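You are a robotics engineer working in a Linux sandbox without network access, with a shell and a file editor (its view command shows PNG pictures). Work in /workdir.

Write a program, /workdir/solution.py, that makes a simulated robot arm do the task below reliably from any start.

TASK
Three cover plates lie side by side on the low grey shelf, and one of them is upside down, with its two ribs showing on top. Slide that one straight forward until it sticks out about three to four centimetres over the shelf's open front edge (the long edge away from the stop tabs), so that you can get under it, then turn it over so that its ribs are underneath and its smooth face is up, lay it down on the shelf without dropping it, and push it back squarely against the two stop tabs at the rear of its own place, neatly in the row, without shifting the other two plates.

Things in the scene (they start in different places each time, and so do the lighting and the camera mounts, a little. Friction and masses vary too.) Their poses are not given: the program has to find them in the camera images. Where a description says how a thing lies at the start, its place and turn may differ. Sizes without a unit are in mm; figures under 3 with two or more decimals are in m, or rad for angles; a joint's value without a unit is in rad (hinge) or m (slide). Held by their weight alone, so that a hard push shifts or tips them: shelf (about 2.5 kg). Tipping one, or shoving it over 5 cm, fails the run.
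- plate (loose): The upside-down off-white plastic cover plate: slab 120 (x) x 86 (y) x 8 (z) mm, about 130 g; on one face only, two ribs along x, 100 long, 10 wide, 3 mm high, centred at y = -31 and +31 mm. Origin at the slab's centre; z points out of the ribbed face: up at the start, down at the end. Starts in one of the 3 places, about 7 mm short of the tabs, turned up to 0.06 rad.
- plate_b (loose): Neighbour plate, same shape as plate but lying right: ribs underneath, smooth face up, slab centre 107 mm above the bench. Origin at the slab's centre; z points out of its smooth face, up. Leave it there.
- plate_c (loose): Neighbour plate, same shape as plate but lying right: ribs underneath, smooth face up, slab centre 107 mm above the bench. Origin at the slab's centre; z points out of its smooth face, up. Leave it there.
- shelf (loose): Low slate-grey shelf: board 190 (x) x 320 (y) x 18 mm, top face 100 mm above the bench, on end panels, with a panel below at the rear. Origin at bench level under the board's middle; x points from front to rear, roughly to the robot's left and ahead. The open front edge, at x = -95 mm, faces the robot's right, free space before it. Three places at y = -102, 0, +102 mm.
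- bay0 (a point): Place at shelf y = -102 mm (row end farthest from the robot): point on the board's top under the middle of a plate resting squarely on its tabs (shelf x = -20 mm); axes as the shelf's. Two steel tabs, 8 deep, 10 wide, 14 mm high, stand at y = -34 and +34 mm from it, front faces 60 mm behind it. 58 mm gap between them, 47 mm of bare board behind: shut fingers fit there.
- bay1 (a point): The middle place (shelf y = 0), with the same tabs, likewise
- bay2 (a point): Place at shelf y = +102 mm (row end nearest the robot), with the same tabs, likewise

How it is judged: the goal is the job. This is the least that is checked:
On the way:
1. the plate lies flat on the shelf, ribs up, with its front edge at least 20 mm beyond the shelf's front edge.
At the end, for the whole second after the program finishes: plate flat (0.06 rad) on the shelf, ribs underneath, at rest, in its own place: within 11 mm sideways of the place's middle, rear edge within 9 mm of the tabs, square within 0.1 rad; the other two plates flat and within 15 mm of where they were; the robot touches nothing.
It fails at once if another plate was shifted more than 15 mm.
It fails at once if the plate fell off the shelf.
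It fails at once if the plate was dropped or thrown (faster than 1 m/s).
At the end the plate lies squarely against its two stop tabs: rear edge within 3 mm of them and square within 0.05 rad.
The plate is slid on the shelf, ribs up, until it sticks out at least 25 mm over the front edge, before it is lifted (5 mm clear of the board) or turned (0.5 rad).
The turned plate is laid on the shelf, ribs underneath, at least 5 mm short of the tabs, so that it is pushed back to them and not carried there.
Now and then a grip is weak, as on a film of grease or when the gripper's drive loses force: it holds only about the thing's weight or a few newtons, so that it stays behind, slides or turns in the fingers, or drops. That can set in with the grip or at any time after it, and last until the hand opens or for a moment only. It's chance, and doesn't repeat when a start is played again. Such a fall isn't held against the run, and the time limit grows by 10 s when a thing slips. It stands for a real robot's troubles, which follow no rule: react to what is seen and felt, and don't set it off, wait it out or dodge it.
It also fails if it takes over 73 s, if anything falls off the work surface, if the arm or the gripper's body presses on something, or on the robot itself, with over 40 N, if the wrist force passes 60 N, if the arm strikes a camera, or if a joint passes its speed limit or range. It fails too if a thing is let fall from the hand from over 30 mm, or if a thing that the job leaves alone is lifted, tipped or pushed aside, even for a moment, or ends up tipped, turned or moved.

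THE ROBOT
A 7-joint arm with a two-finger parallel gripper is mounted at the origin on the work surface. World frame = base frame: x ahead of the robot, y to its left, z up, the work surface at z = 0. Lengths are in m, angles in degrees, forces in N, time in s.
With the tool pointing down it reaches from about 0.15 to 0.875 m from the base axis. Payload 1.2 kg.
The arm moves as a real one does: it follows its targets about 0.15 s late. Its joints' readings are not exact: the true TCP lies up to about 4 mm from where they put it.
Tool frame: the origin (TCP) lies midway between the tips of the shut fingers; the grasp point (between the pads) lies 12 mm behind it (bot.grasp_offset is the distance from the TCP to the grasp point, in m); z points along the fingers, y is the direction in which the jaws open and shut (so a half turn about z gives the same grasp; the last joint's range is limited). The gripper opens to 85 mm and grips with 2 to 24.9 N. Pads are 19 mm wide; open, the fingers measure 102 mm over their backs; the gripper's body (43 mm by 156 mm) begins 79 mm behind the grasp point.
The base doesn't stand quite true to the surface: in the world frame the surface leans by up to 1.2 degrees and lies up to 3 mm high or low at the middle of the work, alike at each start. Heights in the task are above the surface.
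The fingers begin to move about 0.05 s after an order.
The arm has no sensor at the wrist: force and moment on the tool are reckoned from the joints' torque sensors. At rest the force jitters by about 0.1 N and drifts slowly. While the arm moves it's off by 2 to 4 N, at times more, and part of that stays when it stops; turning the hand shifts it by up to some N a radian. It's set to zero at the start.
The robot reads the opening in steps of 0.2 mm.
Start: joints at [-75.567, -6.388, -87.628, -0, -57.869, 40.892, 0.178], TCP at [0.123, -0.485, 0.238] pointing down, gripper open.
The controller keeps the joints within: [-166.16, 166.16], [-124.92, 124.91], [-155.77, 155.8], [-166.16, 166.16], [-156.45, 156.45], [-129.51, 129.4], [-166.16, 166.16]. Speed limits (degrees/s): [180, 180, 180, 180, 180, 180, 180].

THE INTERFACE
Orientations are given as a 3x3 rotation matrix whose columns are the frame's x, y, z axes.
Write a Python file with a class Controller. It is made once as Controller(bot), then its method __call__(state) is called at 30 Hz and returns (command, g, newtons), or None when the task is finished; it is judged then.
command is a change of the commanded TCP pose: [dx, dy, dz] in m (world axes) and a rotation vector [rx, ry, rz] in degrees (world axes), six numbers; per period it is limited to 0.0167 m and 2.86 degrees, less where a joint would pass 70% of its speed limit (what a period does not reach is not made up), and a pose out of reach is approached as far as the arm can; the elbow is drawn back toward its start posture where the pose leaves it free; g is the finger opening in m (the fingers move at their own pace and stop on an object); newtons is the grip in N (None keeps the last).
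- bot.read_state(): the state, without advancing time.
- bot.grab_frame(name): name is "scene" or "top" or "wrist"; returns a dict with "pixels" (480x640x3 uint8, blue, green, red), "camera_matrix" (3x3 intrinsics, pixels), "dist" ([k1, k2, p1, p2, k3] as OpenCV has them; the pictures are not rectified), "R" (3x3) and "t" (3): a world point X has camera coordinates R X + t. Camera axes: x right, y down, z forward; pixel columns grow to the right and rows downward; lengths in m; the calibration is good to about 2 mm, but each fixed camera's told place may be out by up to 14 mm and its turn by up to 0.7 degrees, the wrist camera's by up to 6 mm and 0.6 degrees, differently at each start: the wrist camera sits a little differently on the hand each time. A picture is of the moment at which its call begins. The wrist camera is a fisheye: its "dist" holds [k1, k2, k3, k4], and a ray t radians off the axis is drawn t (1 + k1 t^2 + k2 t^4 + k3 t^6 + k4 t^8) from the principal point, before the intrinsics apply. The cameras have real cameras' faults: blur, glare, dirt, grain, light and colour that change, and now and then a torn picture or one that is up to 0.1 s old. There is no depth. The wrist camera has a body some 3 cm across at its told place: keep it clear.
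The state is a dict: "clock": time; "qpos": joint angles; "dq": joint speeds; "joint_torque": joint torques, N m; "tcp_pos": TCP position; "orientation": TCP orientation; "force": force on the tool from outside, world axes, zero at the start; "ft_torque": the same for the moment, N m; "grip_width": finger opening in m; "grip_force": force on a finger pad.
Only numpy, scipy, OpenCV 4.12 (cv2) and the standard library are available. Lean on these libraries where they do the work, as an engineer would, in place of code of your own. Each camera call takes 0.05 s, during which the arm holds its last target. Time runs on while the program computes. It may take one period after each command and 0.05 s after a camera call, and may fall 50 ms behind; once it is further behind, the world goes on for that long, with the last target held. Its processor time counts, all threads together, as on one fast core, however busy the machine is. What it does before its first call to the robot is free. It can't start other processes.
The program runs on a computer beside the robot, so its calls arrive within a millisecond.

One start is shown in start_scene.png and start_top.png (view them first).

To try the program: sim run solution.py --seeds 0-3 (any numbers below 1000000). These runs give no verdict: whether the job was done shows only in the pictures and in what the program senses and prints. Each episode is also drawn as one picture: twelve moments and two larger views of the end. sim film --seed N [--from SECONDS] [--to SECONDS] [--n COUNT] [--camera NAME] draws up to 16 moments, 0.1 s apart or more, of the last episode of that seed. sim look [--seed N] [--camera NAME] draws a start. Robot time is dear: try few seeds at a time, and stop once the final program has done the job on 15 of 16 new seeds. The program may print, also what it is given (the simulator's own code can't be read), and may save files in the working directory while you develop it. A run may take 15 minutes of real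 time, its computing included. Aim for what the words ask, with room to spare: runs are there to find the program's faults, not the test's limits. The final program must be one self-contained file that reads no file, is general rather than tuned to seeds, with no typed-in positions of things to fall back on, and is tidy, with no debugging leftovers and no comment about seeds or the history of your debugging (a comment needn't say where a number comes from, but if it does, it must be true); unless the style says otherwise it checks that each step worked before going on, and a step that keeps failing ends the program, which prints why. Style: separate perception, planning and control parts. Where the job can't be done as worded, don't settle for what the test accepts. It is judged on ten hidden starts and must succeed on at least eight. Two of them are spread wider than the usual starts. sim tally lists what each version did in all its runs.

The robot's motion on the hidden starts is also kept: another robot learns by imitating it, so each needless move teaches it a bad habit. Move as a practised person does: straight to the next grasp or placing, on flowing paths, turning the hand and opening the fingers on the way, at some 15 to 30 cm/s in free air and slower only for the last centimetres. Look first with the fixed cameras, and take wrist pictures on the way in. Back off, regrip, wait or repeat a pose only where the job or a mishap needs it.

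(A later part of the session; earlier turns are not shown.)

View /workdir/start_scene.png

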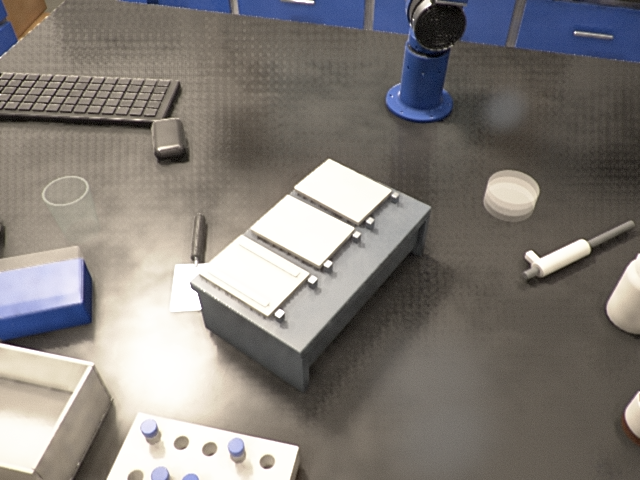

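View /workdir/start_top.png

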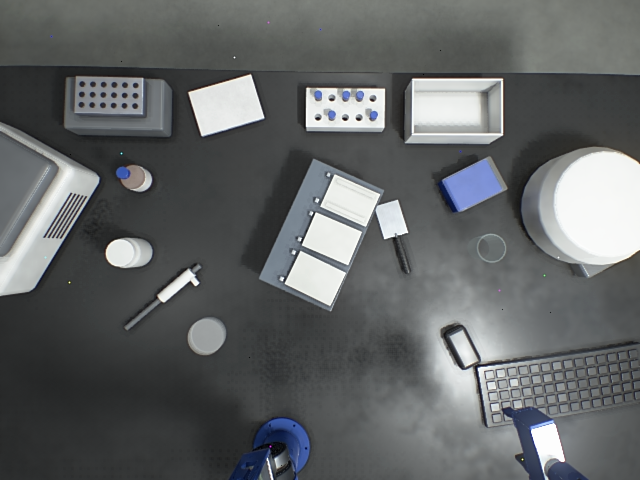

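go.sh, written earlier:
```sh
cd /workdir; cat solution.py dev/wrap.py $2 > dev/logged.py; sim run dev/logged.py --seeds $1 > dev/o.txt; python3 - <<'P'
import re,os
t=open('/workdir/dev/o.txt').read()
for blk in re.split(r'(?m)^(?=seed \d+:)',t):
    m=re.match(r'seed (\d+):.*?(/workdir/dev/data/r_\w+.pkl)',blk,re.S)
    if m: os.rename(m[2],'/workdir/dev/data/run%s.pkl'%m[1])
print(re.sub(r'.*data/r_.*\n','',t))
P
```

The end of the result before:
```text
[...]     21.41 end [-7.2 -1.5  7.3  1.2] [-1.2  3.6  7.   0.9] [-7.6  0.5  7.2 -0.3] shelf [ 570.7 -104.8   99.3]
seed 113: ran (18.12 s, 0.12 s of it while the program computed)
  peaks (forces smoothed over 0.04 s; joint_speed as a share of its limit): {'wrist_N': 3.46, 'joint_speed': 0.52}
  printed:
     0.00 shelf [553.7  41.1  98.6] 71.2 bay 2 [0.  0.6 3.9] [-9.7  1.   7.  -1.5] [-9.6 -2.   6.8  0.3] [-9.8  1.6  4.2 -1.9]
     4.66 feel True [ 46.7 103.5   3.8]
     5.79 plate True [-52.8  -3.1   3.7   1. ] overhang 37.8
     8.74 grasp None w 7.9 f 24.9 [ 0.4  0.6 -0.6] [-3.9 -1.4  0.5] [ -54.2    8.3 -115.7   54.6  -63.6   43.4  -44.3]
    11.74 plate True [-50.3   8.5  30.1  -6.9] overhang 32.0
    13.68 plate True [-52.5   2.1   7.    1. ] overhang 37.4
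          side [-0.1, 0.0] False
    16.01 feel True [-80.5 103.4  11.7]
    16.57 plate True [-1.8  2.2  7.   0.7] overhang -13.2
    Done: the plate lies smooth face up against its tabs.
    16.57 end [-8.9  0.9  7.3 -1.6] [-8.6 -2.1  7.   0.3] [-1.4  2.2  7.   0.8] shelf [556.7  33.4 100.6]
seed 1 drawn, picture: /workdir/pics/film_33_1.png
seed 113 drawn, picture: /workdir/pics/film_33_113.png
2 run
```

```bash
cd /workdir && cat solution.py
```

```bash
cd /workdir && cat dev/go.sh dev/wrap.py; sim tally | tail -40
```

```text
"""Turn over the upside-down cover plate on the shelf and push it back against its tabs.

Perception  fits the known outlines of shelf, plates and fingertips to the pictures and keeps one
            estimate of all poses, the errors of the camera mounts and of the arm included.
Planning    lays out hand paths from that estimate.
Control     follows the paths, feels for contacts, and checks each step before the next.

Units are m, rad, s and N. The shelf frame used here lies in the middle of the board's top face:
x from front to rear, y along the row, z up.
"""
from collections import Counter, deque, namedtuple
from functools import partial

import cv2
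import numpy as np
from scipy.interpolate import BSpline
from scipy.spatial.transform import Rotation

cv2.setNumThreads(1)

# ------------------------------------------------------------------------------------------------
# Sizes
# ------------------------------------------------------------------------------------------------

MM = 1e-3
BOARD_HALF = np.array([95, 160, 9]) * MM
BOARD_HEIGHT = 100 * MM
FRONT_X = -BOARD_HALF[0]
TAB_X = 40 * MM                             # front faces of the stop tabs
BAY_Y = np.array([-102, 0, 102]) * MM
PLATE_HALF = np.array([60, 43, 4]) * MM
RIB_HEIGHT = 3 * MM
RIB_HALF_LENGTH = 50 * MM
RIB_Y = np.array([26, 36]) * MM             # inner and outer flank
HOME_X = TAB_X - PLATE_HALF[0]              # centre of a plate that rests on its tabs
START_GAP = 7 * MM                          # the plates start about this short of them
RIBS_UP_Z = PLATE_HALF[2]
RIBS_DOWN_Z = PLATE_HALF[2] + RIB_HEIGHT
FINGER_THICK = 8.5 * MM
FINGER_HALF_WIDTH = 9.5 * MM
PERIOD = 1 / 30
EX, EY, EZ = np.eye(3)


def turn(rotvec):
    return cv2.Rodrigues(np.asarray(rotvec, float))[0]


def rotvec(R):
    return Rotation.from_matrix(R).as_rotvec()


class Pose(namedtuple("Pose", "R p")):
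    """A rigid frame; a @ b is frame b, given in a, seen from a's parent."""

    def __matmul__(self, other):
        return Pose(self.R @ other.R, self.R @ other.p + self.p)

    def inverse(self):
        return Pose(self.R.T, -self.R.T @ self.p)

    def apply(self, points):
        return points @ self.R.T + self.p

    def moved(self, shift, rotation=(0, 0, 0)):
        """Shifted and turned about its own origin, both in the parent's axes."""
        return Pose(turn(rotation) @ self.R, self.p + shift)

    @property
    def yaw(self):
        return np.arctan2(self.R[1, 0], self.R[0, 0])


def level_pose(x, y, z, yaw=0.0):
    return Pose(turn(yaw * EZ), np.array([x, y, z], float))


def hand_pose(state):
    return Pose(np.asarray(state["orientation"]), np.asarray(state["tcp_pos"]))


class Failure(Exception):
    """A step went wrong beyond repair; the message says why."""


# ------------------------------------------------------------------------------------------------
# Perception
# ------------------------------------------------------------------------------------------------

class Picture:
    """One camera frame, with the arm's pose and motion at that moment."""

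    def __init__(self, name, state, frame, velocity):
        self.name = name
        self.pixels = frame["pixels"]
        self.grey = cv2.cvtColor(self.pixels, cv2.COLOR_BGR2GRAY).astype(np.float32)
        self.K, self.dist = np.asarray(frame["camera_matrix"]), np.asarray(frame["dist"])
        self.told = Pose(np.asarray(frame["R"]), np.asarray(frame["t"])).inverse()
        self.hand, self.opening, self.velocity = hand_pose(state), state["grip_width"], velocity

    def project(self, camera, points):
        """Pixel positions of world points, for the camera standing at the given pose."""
        local = camera.inverse().apply(points)
        xy, z, k = local[..., :2], local[..., 2:], self.dist
        if self.name == "wrist":
            r = np.linalg.norm(xy, axis=-1, keepdims=True) + 1e-12
            t = np.arctan2(r, z)
            xy = xy / r * t * np.polyval([k[3], k[2], k[1], k[0], 1], t * t)
        else:
            xy = xy / z
            x, y = xy[..., :1], xy[..., 1:]
            r2 = np.minimum(x * x + y * y, 1.0)
            xy = (xy * (np.polyval([k[4], k[1], k[0], 1], r2) + 2 * (k[2] * y + k[3] * x))
                  + r2 * [k[3], k[2]])
        return xy * np.diag(self.K)[:2] + self.K[:2, 2]


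def sample(image, uv):
    flat = uv.reshape(uv.shape[0], -1, 2).astype(np.float32)
    values = cv2.remap(image, flat, None, cv2.INTER_LINEAR, borderMode=cv2.BORDER_REPLICATE)
    return values.reshape(uv.shape[:-1])


def band_pass(image):
    return cv2.GaussianBlur(image, (0, 0), 0.8) - cv2.GaussianBlur(image, (0, 0), 2.5)


class PlanView:
    """Template search in pictures redrawn as seen from straight above a plane."""

    def __init__(self, cell, radius, boxes, yaws):
        """boxes: (brightness, x, y, half length, half width) of the pattern's parts."""
        self.cell, self.yaws, self.half = cell, yaws, int(radius / cell)
        axis = np.arange(-self.half, self.half + 1) * cell
        grid = np.dstack(np.meshgrid(axis, axis))
        self.templates = []
        for yaw in yaws:
            local = grid @ turn(yaw * EZ)[:2, :2]
            drawn = sum(box[0] * np.clip((box[3:] - abs(local - box[1:3])) / cell + 0.5, 0, 1).prod(-1)
                        for box in np.array(boxes))
            template = band_pass(drawn.astype(np.float32))
            self.templates.append(template / abs(template).sum())

    def scores(self, views, plane, reach):
        """Match per view, yaw, row and column, up to reach (x, y) from the plane's origin."""
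        nx, ny = (np.array(reach) / self.cell).astype(int) + self.half
        x, y = np.meshgrid(np.arange(-nx, nx + 1) * self.cell, np.arange(-ny, ny + 1) * self.cell)
        points = plane.apply(np.dstack([x, y, 0 * x]))
        result = []
        for picture, camera in views:
            plan = band_pass(sample(cv2.GaussianBlur(picture.grey, (0, 0), 0.8),
                                    picture.project(camera, points)))
            plan /= np.sqrt(cv2.GaussianBlur(plan * plan, (0, 0), 4) + 9)
            result.append([cv2.matchTemplate(plan, t, cv2.TM_CCORR) for t in self.templates])
        return np.array(result)

    def best(self, score, plane):
        k, row, col = np.unravel_index(score.argmax(), score.shape)
        x, y = (col - score.shape[2] // 2) * self.cell, (row - score.shape[1] // 2) * self.cell
        return plane @ level_pose(x, y, 0, self.yaws[k]), score.max()


def box_outline(half, piece):
    """A box's top edges in short pieces: middles, half spans and outward directions."""
    middles, spans, outward = [], [], []
    for along, across in ((0, 1), (1, 0)):
        count = round(2 * half[along] / piece)
        span = (half[along] - 4 * MM) / count
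        for side in (-1, 1):
            for k in range(count):
                middle = half * (side * np.eye(3)[across] + EZ)
                middle[along] = (2 * k + 1 - count) * span
                middles.append(middle)
                spans.append(span * np.eye(3)[along])
                outward.append(side * np.eye(3)[across])
    return np.array(middles), np.array(spans), np.array(outward)


def finger_outline(opening):
    """The same for the fingertips' backs and ends as the wrist camera sees them (tool frame)."""
    middles, spans, outward = [], [], []
    for side in (-1, 1):
        back = side * (opening / 2 + FINGER_THICK)
        for z in (-5 * MM, -11 * MM, -17 * MM):
            middles.append([-FINGER_HALF_WIDTH, back, z])
            spans.append(3 * MM * EZ)
            outward.append(side * EY)
        for inset in (1.8 * MM, 3.4 * MM):
            middles.append([-FINGER_HALF_WIDTH, back - side * inset, 0])
            spans.append(0.8 * MM * EY)
            outward.append(EZ)
    return np.array(middles), np.array(spans), np.array(outward)


def hidden_by_box(eye, points, box, half):
    """Which points have the box between them and the eye."""
    inverse = box.inverse()
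    origin = inverse.apply(eye)
    direction = inverse.apply(points) - origin + 1e-12
    a, b = (-half - origin) / direction, (half - origin) / direction
    enter, leave = np.minimum(a, b).max(-1), np.maximum(a, b).min(-1)
    return (enter < leave) & (enter < 1) & (leave > 0)


def hand_boxes(opening):
    """Boxes (tool frame) that enclose the fingers, the gripper's body and the wrist."""
    boxes = [((0, 0, -0.120), (0.026, 0.084, 0.040)), ((0, 0, -0.240), (0.035, 0.035, 0.090))]
    for side in (-1, 1):
        boxes.append(((0, side * (opening / 2 + 0.004), -0.012), (0.013, 0.008, 0.016)))
        boxes.append(((0, side * (opening / 2 + 0.008), -0.055), (0.016, 0.012, 0.030)))
    return [(level_pose(*centre), np.array(half)) for centre, half in boxes]


# Edge pieces to look for: on which body, where on it, the sign of the brightness step going
# outward (0: either), how exactly it shows and how far away it may be sought (both in pixels).
Edges = namedtuple("Edges", "body middle span outward sign sigma limit")


def edge_set(body, middle, span, outward, sign, sigma, limit=np.inf):
    ones = np.ones(len(middle), int)
    return Edges(body * ones, middle, span, outward, sign * ones, sigma * ones, limit * ones)


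def select(edges, chosen):
    return Edges(*(field[chosen] for field in edges))


PLATES, (SHELF, TOP, SCENE, MOUNT, HAND) = range(3), range(3, 8)
BLOOM, AGE = 48, 49


def block(body):
    return slice(6 * body, 6 * body + 6)


class Estimate:
    """Iterated Kalman filter over the poses of everything that matters.

    Each body has six numbers, a shift and a turn of its nominal pose: the plates (on the shelf),
    the shelf, the two fixed cameras, the wrist camera (on the hand) and the hand (against the
    joints' readings). Two more belong to the current picture alone: how far bright things
    bloom, and how old it is.
    """

    HAND_SIGMA = np.r_[[2 * MM] * 3, [0.005] * 3]

    def __init__(self, shelf):
        self.x, self.P = np.zeros(50), np.eye(50)
        self.nominal = {}
        self.last_hand = None
        self.restart(SHELF, [0.03, 0.03, 0.003, 0.012, 0.012, 0.06], shelf)
        for bay in PLATES:
            self.restart(bay, [2 * MM, 2 * MM, 1.5 * MM, 1e-3, 1e-3, 0.03],
                         level_pose(HOME_X - START_GAP, BAY_Y[bay], (RIBS_UP_Z + RIBS_DOWN_Z) / 2))
        for camera in (TOP, SCENE):
            self.restart(camera, [8 * MM] * 3 + [0.007] * 3)
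        self.restart(MOUNT, [3.5 * MM] * 3 + [0.006] * 3)
        self.restart(HAND, self.HAND_SIGMA)

    def _forget(self, indices, sigma):
        self.x[indices] = self.P[indices, :] = self.P[:, indices] = 0
        self.P[indices, indices] = np.diag(np.square(sigma))

    def restart(self, body, sigma, nominal=None):
        self._forget(block(body), sigma)
        self.nominal[body] = nominal

    def constrain(self, row, error, sigma):
        """Take in a measurement which says that row . (change of the numbers) = error."""
        gain = self.P @ row / (row @ self.P @ row + sigma ** 2)
        self.x += gain * error
        self.P -= np.outer(gain, row @ self.P)

    def loosen(self, body, sigma):
        self.P[block(body), block(body)] += np.diag(np.square(sigma))

    def follow_hand(self, hand):
        """The arm's error changes as the arm moves: what was learnt of it fades."""
        if self.last_hand is not None:
            keep = np.exp(-np.linalg.norm(hand.p - self.last_hand.p) / 1.0
                          - np.linalg.norm(hand.R[:, 2] - self.last_hand.R[:, 2]) / 2.0)
            b = block(HAND)
            self.x[b] *= keep
            self.P[b, :] *= keep
            self.P[:, b] *= keep
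            self.loosen(HAND, np.sqrt(1 - keep ** 2) * self.HAND_SIGMA)
        self.last_hand = hand

    def corrected(self, body, nominal):
        numbers = self.x[block(body)]
        return nominal.moved(numbers[:3], numbers[3:])

    def pose(self, body):
        """The shelf in the world, or a plate on the shelf."""
        return self.corrected(body, self.nominal[body])

    def for_arm(self, pose):
        """A pose on the shelf as the joints' readings place it, near the hand."""
        error = self.x[block(HAND)]
        return (self.pose(SHELF) @ pose).moved(-error[:3], -error[3:])

    def _hand(self, picture):
        back = -self.x[AGE] * picture.velocity
        return self.corrected(HAND, picture.hand).moved(back[:3], back[3:])

    def camera(self, picture):
        if picture.name == "wrist":
            return self._hand(picture) @ self.corrected(MOUNT, picture.hand.inverse() @ picture.told)
        return self.corrected(TOP if picture.name == "top" else SCENE, picture.told)

    def _frame(self, body, picture):
        if body == HAND:
            return self._hand(picture)
        return self.pose(SHELF) if body == SHELF else self.pose(SHELF) @ self.pose(body)

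    def to_world(self, bodies, points, picture):
        result = np.empty_like(points)
        for body in set(bodies):
            result[bodies == body] = self._frame(body, picture).apply(points[bodies == body])
        return result

    def unobstructed(self, picture, points, bodies):
        """Which world points, lying on the given bodies, the picture shows."""
        camera, hand = self.camera(picture), self._hand(picture)
        uv = picture.project(camera, points)
        seen = ((uv > 8) & (uv < np.array(picture.grey.shape[::-1]) - 8)).all(-1)
        if picture.name == "wrist":
            seen &= np.linalg.norm(uv - picture.K[:2, 2], axis=-1) < 1.3 * picture.K[0, 0]
        for box, half in hand_boxes(picture.opening):
            seen &= ~hidden_by_box(camera.p, points, hand @ box, half)
        for bay in PLATES:
            seen &= (bodies == bay) | ~hidden_by_box(camera.p, points, self._frame(bay, picture),
                                                     PLATE_HALF + 1.5 * MM)
        return seen

    def shelf_edges(self, picture, bodies):
        """The visible outlines of the given plates and of the board."""
        camera, parts = self.camera(picture), []
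        for body in bodies:
            if body == SHELF:
                middle, span, outward = box_outline(BOARD_HALF * [1, 1, 0], 40 * MM)
                parts.append(edge_set(body, middle, span, outward, 0, 1.0))
                continue
            frame = self._frame(body, picture)
            upper, span, outward = box_outline(PLATE_HALF, 20 * MM)
            lower = upper * [1, 1, -1]
            flank = ((frame.inverse().apply(camera.p) - upper) * outward).sum(1) > 0
            parts.append(select(edge_set(body, upper, span, outward, -1, 0.5), ~flank))
            # A flank that shows gives two steps in brightness, which merge if it looks narrow.
            depth = np.linalg.norm(picture.project(camera, frame.apply(upper))
                                   - picture.project(camera, frame.apply(lower)), axis=1)
            narrow = depth < 4.5
            parts.append(select(edge_set(body, upper * [1, 1, 0], span, outward, -1, 0.5 + 0.35 * depth),
< truncated lines 354-830 >
...f.anchor = None          # the shelf frame in use, which glides to ...
        self.new_anchor = None      # ... the one last measured
        self.opening = OPEN

    def sense(self, state):
        self.state = state
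        if self.command is None:
            self.command = hand_pose(state)
        self.history.append(Record(state["clock"], hand_pose(state), np.asarray(state["force"]),
                                   state["grip_force"], self.command))

    def order(self):
        shift, rotation = np.zeros(3), np.zeros(3)
        if self.stance is not None:
            if self.calibrating:
                self.offset -= 0.12 * self.tracking_error
            self.anchor = self.anchor.moved(limited(0.3 * (self.new_anchor.p - self.anchor.p), 2 * MM),
                                            0.3 * rotvec(self.new_anchor.R @ self.anchor.R.T))
            target = (self.anchor @ self.stance.pose).moved(-self.offset[:3], -self.offset[3:])
            shift = limited(target.p - self.command.p, MAX_STEP)
            rotation = limited(rotvec(target.R @ self.command.R.T), MAX_TURN)
            self.command = self.command.moved(shift, rotation)
        return np.r_[shift, np.degrees(rotation)], self.opening, GRIP_FORCE

    @property
    def hand(self):
        return self.history[-1].hand

    @property
    def position(self):
        """Where the hand is in the shelf frame, by the joints' readings."""
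        return self.anchor.inverse().apply(self.hand.p)

    @property
    def velocity(self):
        if len(self.history) < 3:
            return np.zeros(6)
        old, new = self.history[-3], self.history[-1]
        return difference(new.hand, old.hand) / (new.clock - old.clock)

    @property
    def tracking_error(self):
        """Shift and turn from the hand to where its targets should have brought it by now."""
        clocks = [record.clock for record in self.history]
        index = np.interp(clocks[-1] - LAG + PERIOD, clocks, range(len(clocks)))
        k = max(min(int(index), len(clocks) - 2), 0)
        before, after = (difference(self.history[i].command, self.hand) for i in (k, k + 1))
        return before + (index - k) * (after - before) + self.offset

    def take_up(self, shelf):
        """Start working in the shelf frame, from rest with the hand pointing down."""
        self.anchor, self.new_anchor = level_pose(*shelf.p, shelf.yaw), shelf
        local = self.anchor.inverse() @ self.hand
        self.stance = Stance(*local.p, np.arctan2(-local.R[0, 0], local.R[1, 0]), DOWN)

    def rebase(self, anchor):
        """Switch to another anchor at once, leaving the hand where it is."""
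        p = anchor.inverse().apply(self.anchor.apply(np.array(self.stance[:3])))
        self.stance = Stance(*p, *self.stance[3:])
        self.anchor = self.new_anchor = anchor

    def wait(self, seconds, until=lambda: False):
        end = self.state["clock"] + seconds
        while self.state["clock"] < end and not until():
            yield

    def follow(self, path, cues=(), stop=None):
        """Follow a path to its end, or until stop() is true.

        cues: (condition on the stance, action) pairs, taken in their order. An action that
        returns false gets a second go.
        """
        cues, second_go = deque(cues), False
        for t in np.arange(PERIOD, path.duration + PERIOD, PERIOD):
            if np.linalg.norm(self.state["force"]) > MAX_FORCE:
                raise Failure("the hand ran into something")
            if stop is not None and stop():
                return
            if cues and cues[0][0](self.stance):
                second_go = not cues[0][1]() and not second_go
                if not second_go:
                    cues.popleft()
            self.stance = path.at(t)
            yield

    def feel(self, direction, speed, distance):
        """Creep along a direction with shut fingers until something resists; tell whether it did.

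        The fingers sense far less than the few newtons that would shift the shelf. The wrist
        force, whose offset wanders, and the hand coming to a halt back that up.
        """
        along = self.anchor.R @ direction
        for _ in range(round((distance / speed + LAG) / PERIOD)):
            self.stance = self.stance.shifted(speed * PERIOD * direction)
            yield
            recent = list(self.history)[-18:]
            pad = np.array([record.pad_force for record in recent])
            pressed = pad[-1] > 1.2 or pad[-3:].min() > max(np.median(pad[:-5]) + 0.12, 0.27)
            resistance = np.array([-record.force @ along for record in recent])
            rise = resistance[-2:].mean() - np.median(resistance[:-5])
            pace = (recent[-1].hand.p - recent[-4].hand.p) @ along / (recent[-1].clock - recent[-4].clock)
            behind = self.tracking_error[:3] @ along
            halted = pace < 0.35 * speed and behind > (1 * MM if rise > 2.0 else 4 * MM)
            if pressed or halted or rise > 6.0:
                beyond = (self.stance[:3] - self.position) @ direction
                self.stance = self.stance.shifted(-beyond * direction)
                return True
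        return False

    def start_fingers(self, opening):
        """Open or shut the fingers while the hand moves on."""
        self.opening = opening
        return True

    def set_fingers(self, opening):
        """Open or shut the fingers and wait until they stand still."""
        if opening != self.opening:
            self.opening = opening
            yield from self.wait(0.12)
        for _ in range(40):
            before = self.state["grip_width"]
            yield
            if abs(self.state["grip_width"] - before) < 0.3 * MM:
                break


class Controller:
    """Looks at how the plate lies, and takes the step that this calls for, until it is home."""

    def __init__(self, bot):
        self.bot = bot
        self.perception = Perception()
        self.arm = Arm()
        self.job = self.run()

    def __call__(self, state):
        self.arm.sense(state)
        try:
            next(self.job)
        except StopIteration:
            return None
        except Failure as failure:
            print(f"Giving up: {failure}.")
            return None
        return self.arm.order()

    def run(self):
        seen = self.perception
        yield from self.survey()
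        tries = Counter()
        while not (tries["push_home"] and is_home(seen.plate, seen.bay)):
            if not seen.ribs_up and can_be_pushed_home(seen.plate, seen.bay):
                step = self.push_home
            elif overhang(seen.plate) >= (29 if seen.ribs_up else 24) * MM:
                step = self.turn_and_lay
            else:
                step = self.slide_out
            tries[step.__name__] += 1
            if tries[step.__name__] > MAX_TRIES:
                raise Failure(f"the step {step.__name__} did not work in {MAX_TRIES} tries")
            yield from step()
        print("Done: the plate lies smooth face up against its tabs.")

    # Looking

    def pictures(self, *names):
        return [Picture(name, self.bot.read_state(), self.bot.grab_frame(name), self.arm.velocity)
                for name in names]

    def measured_anchor(self):
        pose = self.arm.stance.pose
        return self.perception.estimate.for_arm(pose) @ pose.inverse()

    def glance(self):
        """Correct the hand's course with a wrist picture; tell whether it was usable."""
        usable = self.perception.look(*self.pictures("wrist"), 22)[1].any()
        if usable:
            self.arm.new_anchor = self.measured_anchor()
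        return usable

    def survey(self):
        """Find the shelf and the upside-down plate."""
        seen, arm = self.perception, self.arm
        for cameras_needed in [2] * MAX_TRIES + [1] * MAX_TRIES:
            if seen.find_shelf(self.pictures("top", "scene")) >= cameras_needed and seen.choose_plate():
                break
            yield
        else:
            raise Failure("the cameras show no shelf with one plate upside down")
        for _ in range(MAX_TRIES):
            yield
            if seen.look_at_fingers(*self.pictures("wrist")):
                break
        arm.take_up(seen.estimate.pose(SHELF))

    def find_plate(self, expected, doubt=0.3 * MM, cameras=("top", "scene")):
        """Find the plate after moving it; return the pictures that showed it."""
        for _ in range(MAX_TRIES + 1):
            pictures = self.pictures(*cameras)
            if self.perception.find_plate(pictures, expected, doubt):
                return pictures
            doubt = min(2 * doubt, 5 * MM)
            yield from self.arm.wait(0.1)
        raise Failure("the plate is not to be seen near its place")

    def find_lying_plate(self, x, doubt=0.3 * MM):
        """Find the plate after it has left the fingers, and see which face is up."""
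        seen = self.perception
        expected_side = seen.ribs_up
        seen.judge_side((yield from self.find_plate(lying(x, seen.bay, expected_side), doubt)))
        if seen.ribs_up != expected_side:
            yield from self.find_plate(lying(x, seen.bay, seen.ribs_up), doubt)

    # Steps

    def slide_out(self):
        """Reach behind the plate with shut fingers and slide it out over the front edge."""
        seen, arm = self.perception, self.arm

        def lower_than(height):
            return lambda stance: stance.z < height and stance.pitch > 0.95 * DOWN

        arm.start_fingers(0.0)
        arm.calibrating = True
        path = path_behind_plate(arm.stance, seen.plate, seen.bay)
        yield from arm.follow(path, [(lower_than(0.085), self.glance), (lower_than(0.045), self.glance),
                                     (lower_than(0.022), self.glance)])
        touched = yield from arm.feel(-EZ, TOUCH_SPEED, TOUCH_HEIGHT + 10 * MM)
        arm.calibrating = False
        if not touched or arm.stance.z > 2 * PLATE_HALF[2]:
            print("The fingers did not find the board behind the plate.")
            return
        seen.note_touch(arm.hand)
        anchor = self.measured_anchor()
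        arm.rebase(anchor @ level_pose(0, 0, anchor.inverse().apply(arm.hand.p)[2]))
        yield from arm.follow(path_slide(arm.stance))
        yield from arm.wait(LAG)
        yield from self.find_plate(lying(SLID_OUT_X, seen.bay, seen.ribs_up), cameras=("wrist", "scene"))

    def turn_and_lay(self):
        """Grasp the plate, turn it over if its ribs are up, and lay it down in line with its place."""
        seen, arm = self.perception, self.arm
        plate, first_roll = seen.plate, arm.stance.square_roll
        grip = Grip.choose(plate, seen.ribs_up, first_roll)
        yield from self.grasp(plate, grip)
        if seen.ribs_up:
            path = path_turn(arm.stance, plate, grip, seen.bay)
            plate = lying(SLID_OUT_X, seen.bay, False)
        else:
            path = path_straight(arm.stance, grip.shut(plate, TURN_CLEARANCE), 0.08)

        def past_upright():
            return arm.stance.square_roll != first_roll

        yield from arm.follow(path, stop=lambda: self.empty_handed() or (self.loose() and not past_upright()))
        yield from arm.wait(LAG)
        seen.ribs_up = seen.ribs_up and not past_upright()
        if self.empty_handed():
            yield from self.recover()
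        elif seen.ribs_up:
            print("The plate is loose in the fingers; putting it back for a new grip.")
            yield from self.lay_down(grip)
        else:
            held = raised(plate, False, TURN_CLEARANCE)
            if not self.loose():
                yield from self.find_plate(held, 2 * MM)        # it may have slid or turned in the fingers
                held = seen.plate
            yield from self.lay_down(Grip(Stance.of(held.inverse() @ arm.stance.pose), False))

    def grasp(self, plate, grip):
        """Get the lower finger under the overhang and shut the fingers; regrip if that is weak."""
        arm = self.arm
        if arm.stance.pitch > DOWN / 2:
            cues = [(lambda stance: stance.z > 0.035, partial(arm.start_fingers, OPEN)),
                    (lambda stance: stance.pitch < 0.27 * DOWN, self.glance)]
        else:
            cues = []
            yield from arm.set_fingers(OPEN)
        yield from arm.follow(path_under_plate(arm.stance, plate, grip), cues)
        arm.start_fingers(0.0)
        yield from arm.follow(path_straight(arm.stance, grip.shut(plate, 1 * MM), 0.04))
        yield from arm.set_fingers(0.0)
        for _ in range(MAX_TRIES - 1):
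            if self.empty_handed() or arm.state["grip_force"] > GRIP_FORCE / 2:
                break
            print("The grip is weak; gripping again.")
            yield from arm.set_fingers(min(OPEN, arm.state["grip_width"] + 20 * MM))
            yield from arm.set_fingers(0.0)

    def empty_handed(self):
        return self.arm.state["grip_width"] < PLATE_HALF[2]

    def loose(self):
        """Whether the plate has levered the fingers apart."""
        return self.arm.state["grip_width"] > 2 * PLATE_HALF[2] + RIB_HEIGHT + 2 * MM

    def lay_down(self, grip):
        """Set the plate's rear end down, lower its front on the opening finger, and draw back."""
        arm = self.arm
        place = grip.resting_place(self.perception.bay)
        yield from arm.follow(path_lay(arm.stance, place, grip))
        yield from arm.wait(LAG - 0.05)
        if self.empty_handed():
            yield from self.recover()
            return
        arm.start_fingers(OPEN)
        yield from arm.follow(path_straight(arm.stance, grip.open(place), 0.04))
        yield from arm.wait(1.0, lambda: arm.state["grip_width"] > 0.75 * OPEN)
        clear = grip.clear(place)
        yield from arm.follow(path_straight(arm.stance, clear, 0.16),
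                              [(lambda stance: stance.x < clear.x + 6 * MM, partial(arm.start_fingers, 0.0))])
        yield from self.find_lying_plate(place.p[0])

    def recover(self):
        """The plate is not between the fingers: draw back and see where and how it lies."""
        arm = self.arm
        print("The plate is not in the fingers; looking for it.")
        yield from arm.follow(path_straight(arm.stance, arm.stance.advanced(-0.06), 0.15))
        yield from arm.wait(LAG)
        yield from self.find_lying_plate(SLID_OUT_X, 2 * MM)

    def push_home(self):
        """Push the plate by its front edge with shut fingers until the tabs stop it."""
        seen, arm = self.perception, self.arm
        yield from arm.wait(1.0, lambda: arm.state["grip_width"] < 0.75 * OPEN)     # shut on arrival
        yield from arm.follow(path_push(arm.stance, seen.plate))
        yield from arm.feel(EX, PRESS_SPEED, PRESS_GAP + 7 * MM)
        yield from arm.follow(path_straight(arm.stance, arm.stance.advanced(-0.045), 0.15))
        yield from self.find_plate(lying(HOME_X, seen.bay, False))
```

```text
cd /workdir; cat solution.py dev/wrap.py $2 > dev/logged.py; sim run dev/logged.py --seeds $1 > dev/o.txt; python3 - <<'P'
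import re,os
t=open('/workdir/dev/o.txt').read()
for blk in re.split(r'(?m)^(?=seed \d+:)',t):
    m=re.match(r'seed (\d+):.*?(/workdir/dev/data/r_\w+.pkl)',blk,re.S)
    if m: os.rename(m[2],'/workdir/dev/data/run%s.pkl'%m[1])
print(re.sub(r'.*data/r_.*\n','',t))
P

# ---- development logging ----
import pickle, time, os
np.set_printoptions(precision=1,suppress=True,linewidth=200)
_C=Controller; VERB=False
def desc(c,b=None):
    p=c.perception; b=p.bay if b is None else b; q=p.estimate.pose(b)
    return np.r_[(q.p-[HOME_X,BAY_Y[b],0])*1e3,np.degrees(q.yaw)]
class Controller(_C):
    def __init__(s,bot):
        super().__init__(bot); s.log=[]; s.pics=[]; s.ev=[]
        P=s.perception; A=s.arm
        def say(*a): print('%5.2f'%A.state['clock'],*a)
        s.say=say
        lk=P.look
        def look(p,slide=8):
            r=lk(p,slide); s.ev.append((len(s.pics),p.name,P.estimate.x.copy(),dict(P.estimate.nominal)))
            if not r[1].any() or (p.name=='wrist' and VERB): say('  look',p.name,r[1].sum(),'v %.2f'%np.linalg.norm(p.velocity[:3]),'age %.3f'%P.estimate.x[AGE],'mount',P.estimate.x[36:39]*1e3,'bay',P.estimate.for_arm(level_pose(0,BAY_Y[P.bay or 0],0)).p*1e3)
            return r
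        P.look=look
        fp=P.find_plate
        def find(*a):
            r=fp(*a); say('plate',r,desc(s),'overhang %.1f'%(overhang(P.plate)*1e3)); return r
        P.find_plate=find
        sh=P.choose_plate
        def sett():
            r=sh()
            if not r: say('unclear',P.evidence); return r
            S=P.estimate.pose(SHELF); say('shelf',S.p*1e3,'%.1f'%np.degrees(S.yaw),'bay',P.bay,P.evidence-P.evidence.min(),*[desc(s,b) for b in PLATES]); return r
        P.choose_plate=sett
        fe=A.feel
        def feel(*a):
            r=yield from fe(*a); say('feel',r,A.position*1e3); return r
        A.feel=feel
        gr=s.grasp
        def grasp(*a):
            r=yield from gr(*a); say('grasp',r,'w %.1f f %.1f'%(A.state['grip_width']*1e3,A.state['grip_force']),(A.position-A.stance[:3])*1e3,A.state['force'],A.state['qpos']); return r
        s.grasp=grasp
    def pictures(s,*n):
        r=super().pictures(*n); s.pics+=[(s.arm.state['clock'],{k:v for k,v in vars(p).items() if k!='grey'}) for p in r]; return r
    def __call__(s,st):
        r=super().__call__(st); A=s.arm
        if A.stance is not None: s.log.append(dict(st,stance=np.array(A.stance),pos=A.position,short=A.anchor.R.T@A.tracking_error[:3],f=A.anchor.R.T@st['force'],g=A.opening))
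        if r is not None: r=fault(s,st,r)
        if r is None:
            if s.perception.bay is not None:
                e=s.perception.estimate
                fin=s.pictures('top','scene','wrist')
                for b in PLATES:
                    e.loosen(b,[2e-3,2e-3,0,0,0,.02])
                for p in fin[:2]: s.perception.look(p,3)
                s.say('end',*[desc(s,b) for b in PLATES],'shelf',e.pose(SHELF).p*1e3)
            name='/workdir/dev/data/r_%d_%d.pkl'%(time.time()*1000%1e8,os.getpid())
            plain=lambda d:{k:(tuple(v) if isinstance(v,Pose) else v) for k,v in d.items()}
            pickle.dump((s.log,[(t,plain(p)) for t,p in s.pics],[(a,b,c,plain(d)) for a,b,c,d in s.ev]),open(name,'wb')); print(name)
        return r
def fault(s,st,r): return r
_js=Perception.judge_side
def _j(s,ps): _js(s,ps); print('      side',[round(float(s.rib_contrast(p,s.bay)),1) for p in ps],s.ribs_up)
Perception.judge_side=_j
version 1, dev/grab.py: 2 runs, on seeds 0-1; peak wrist force 0 N, highest fall 0 mm, largest shift of a thing to be left alone 0 mm
version 2, dev/grab.py: 10 runs, on seeds 2-11; peak wrist force 0 N, highest fall 0 mm, largest shift of a thing to be left alone 0 mm
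version 3, dev/explore.py: 1 runs, on seeds 0; peak wrist force 9 N, highest fall 0 mm, largest shift of a thing to be left alone 0 mm
version 4, dev/logged.py: 1 runs, on seeds 0; peak wrist force 7 N, highest fall 0 mm, largest shift of a thing to be left alone 3 mm
version 5, dev/logged.py: 3 runs, on seeds 1-3; peak wrist force 6 N, highest fall 0 mm, largest shift of a thing to be left alone 0 mm
version 6, dev/logged.py: 1 runs, on seeds 2; peak wrist force 7 N, highest fall 0 mm, largest shift of a thing to be left alone 0 mm
version 7, dev/logged.py: 4 runs, on seeds 4-7; peak wrist force 7 N, highest fall 0 mm, largest shift of a thing to be left alone 0 mm
version 8, dev/logged.py: 3 runs, on seeds 3,6,8; peak wrist force 41 N, highest fall 11 mm, largest shift of a thing to be left alone 3 mm
version 9, dev/logged.py: 2 runs, on seeds 109,130; peak wrist force 41 N, highest fall 0 mm, largest shift of a thing to be left alone 74 mm
version 10, dev/logged.py: 1 runs, on seeds 109; peak wrist force 3 N, highest fall 0 mm, largest shift of a thing to be left alone 0 mm
version 11, dev/logged.py: 3 runs, on seeds 3,6,8; peak wrist force 8 N, highest fall 14 mm, largest shift of a thing to be left alone 0 mm
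version 12, dev/logged.py: 2 runs, on seeds 1,113; peak wrist force 7 N, highest fall 0 mm, largest shift of a thing to be left alone 0 mm
The program as it stands hasn't run.
```

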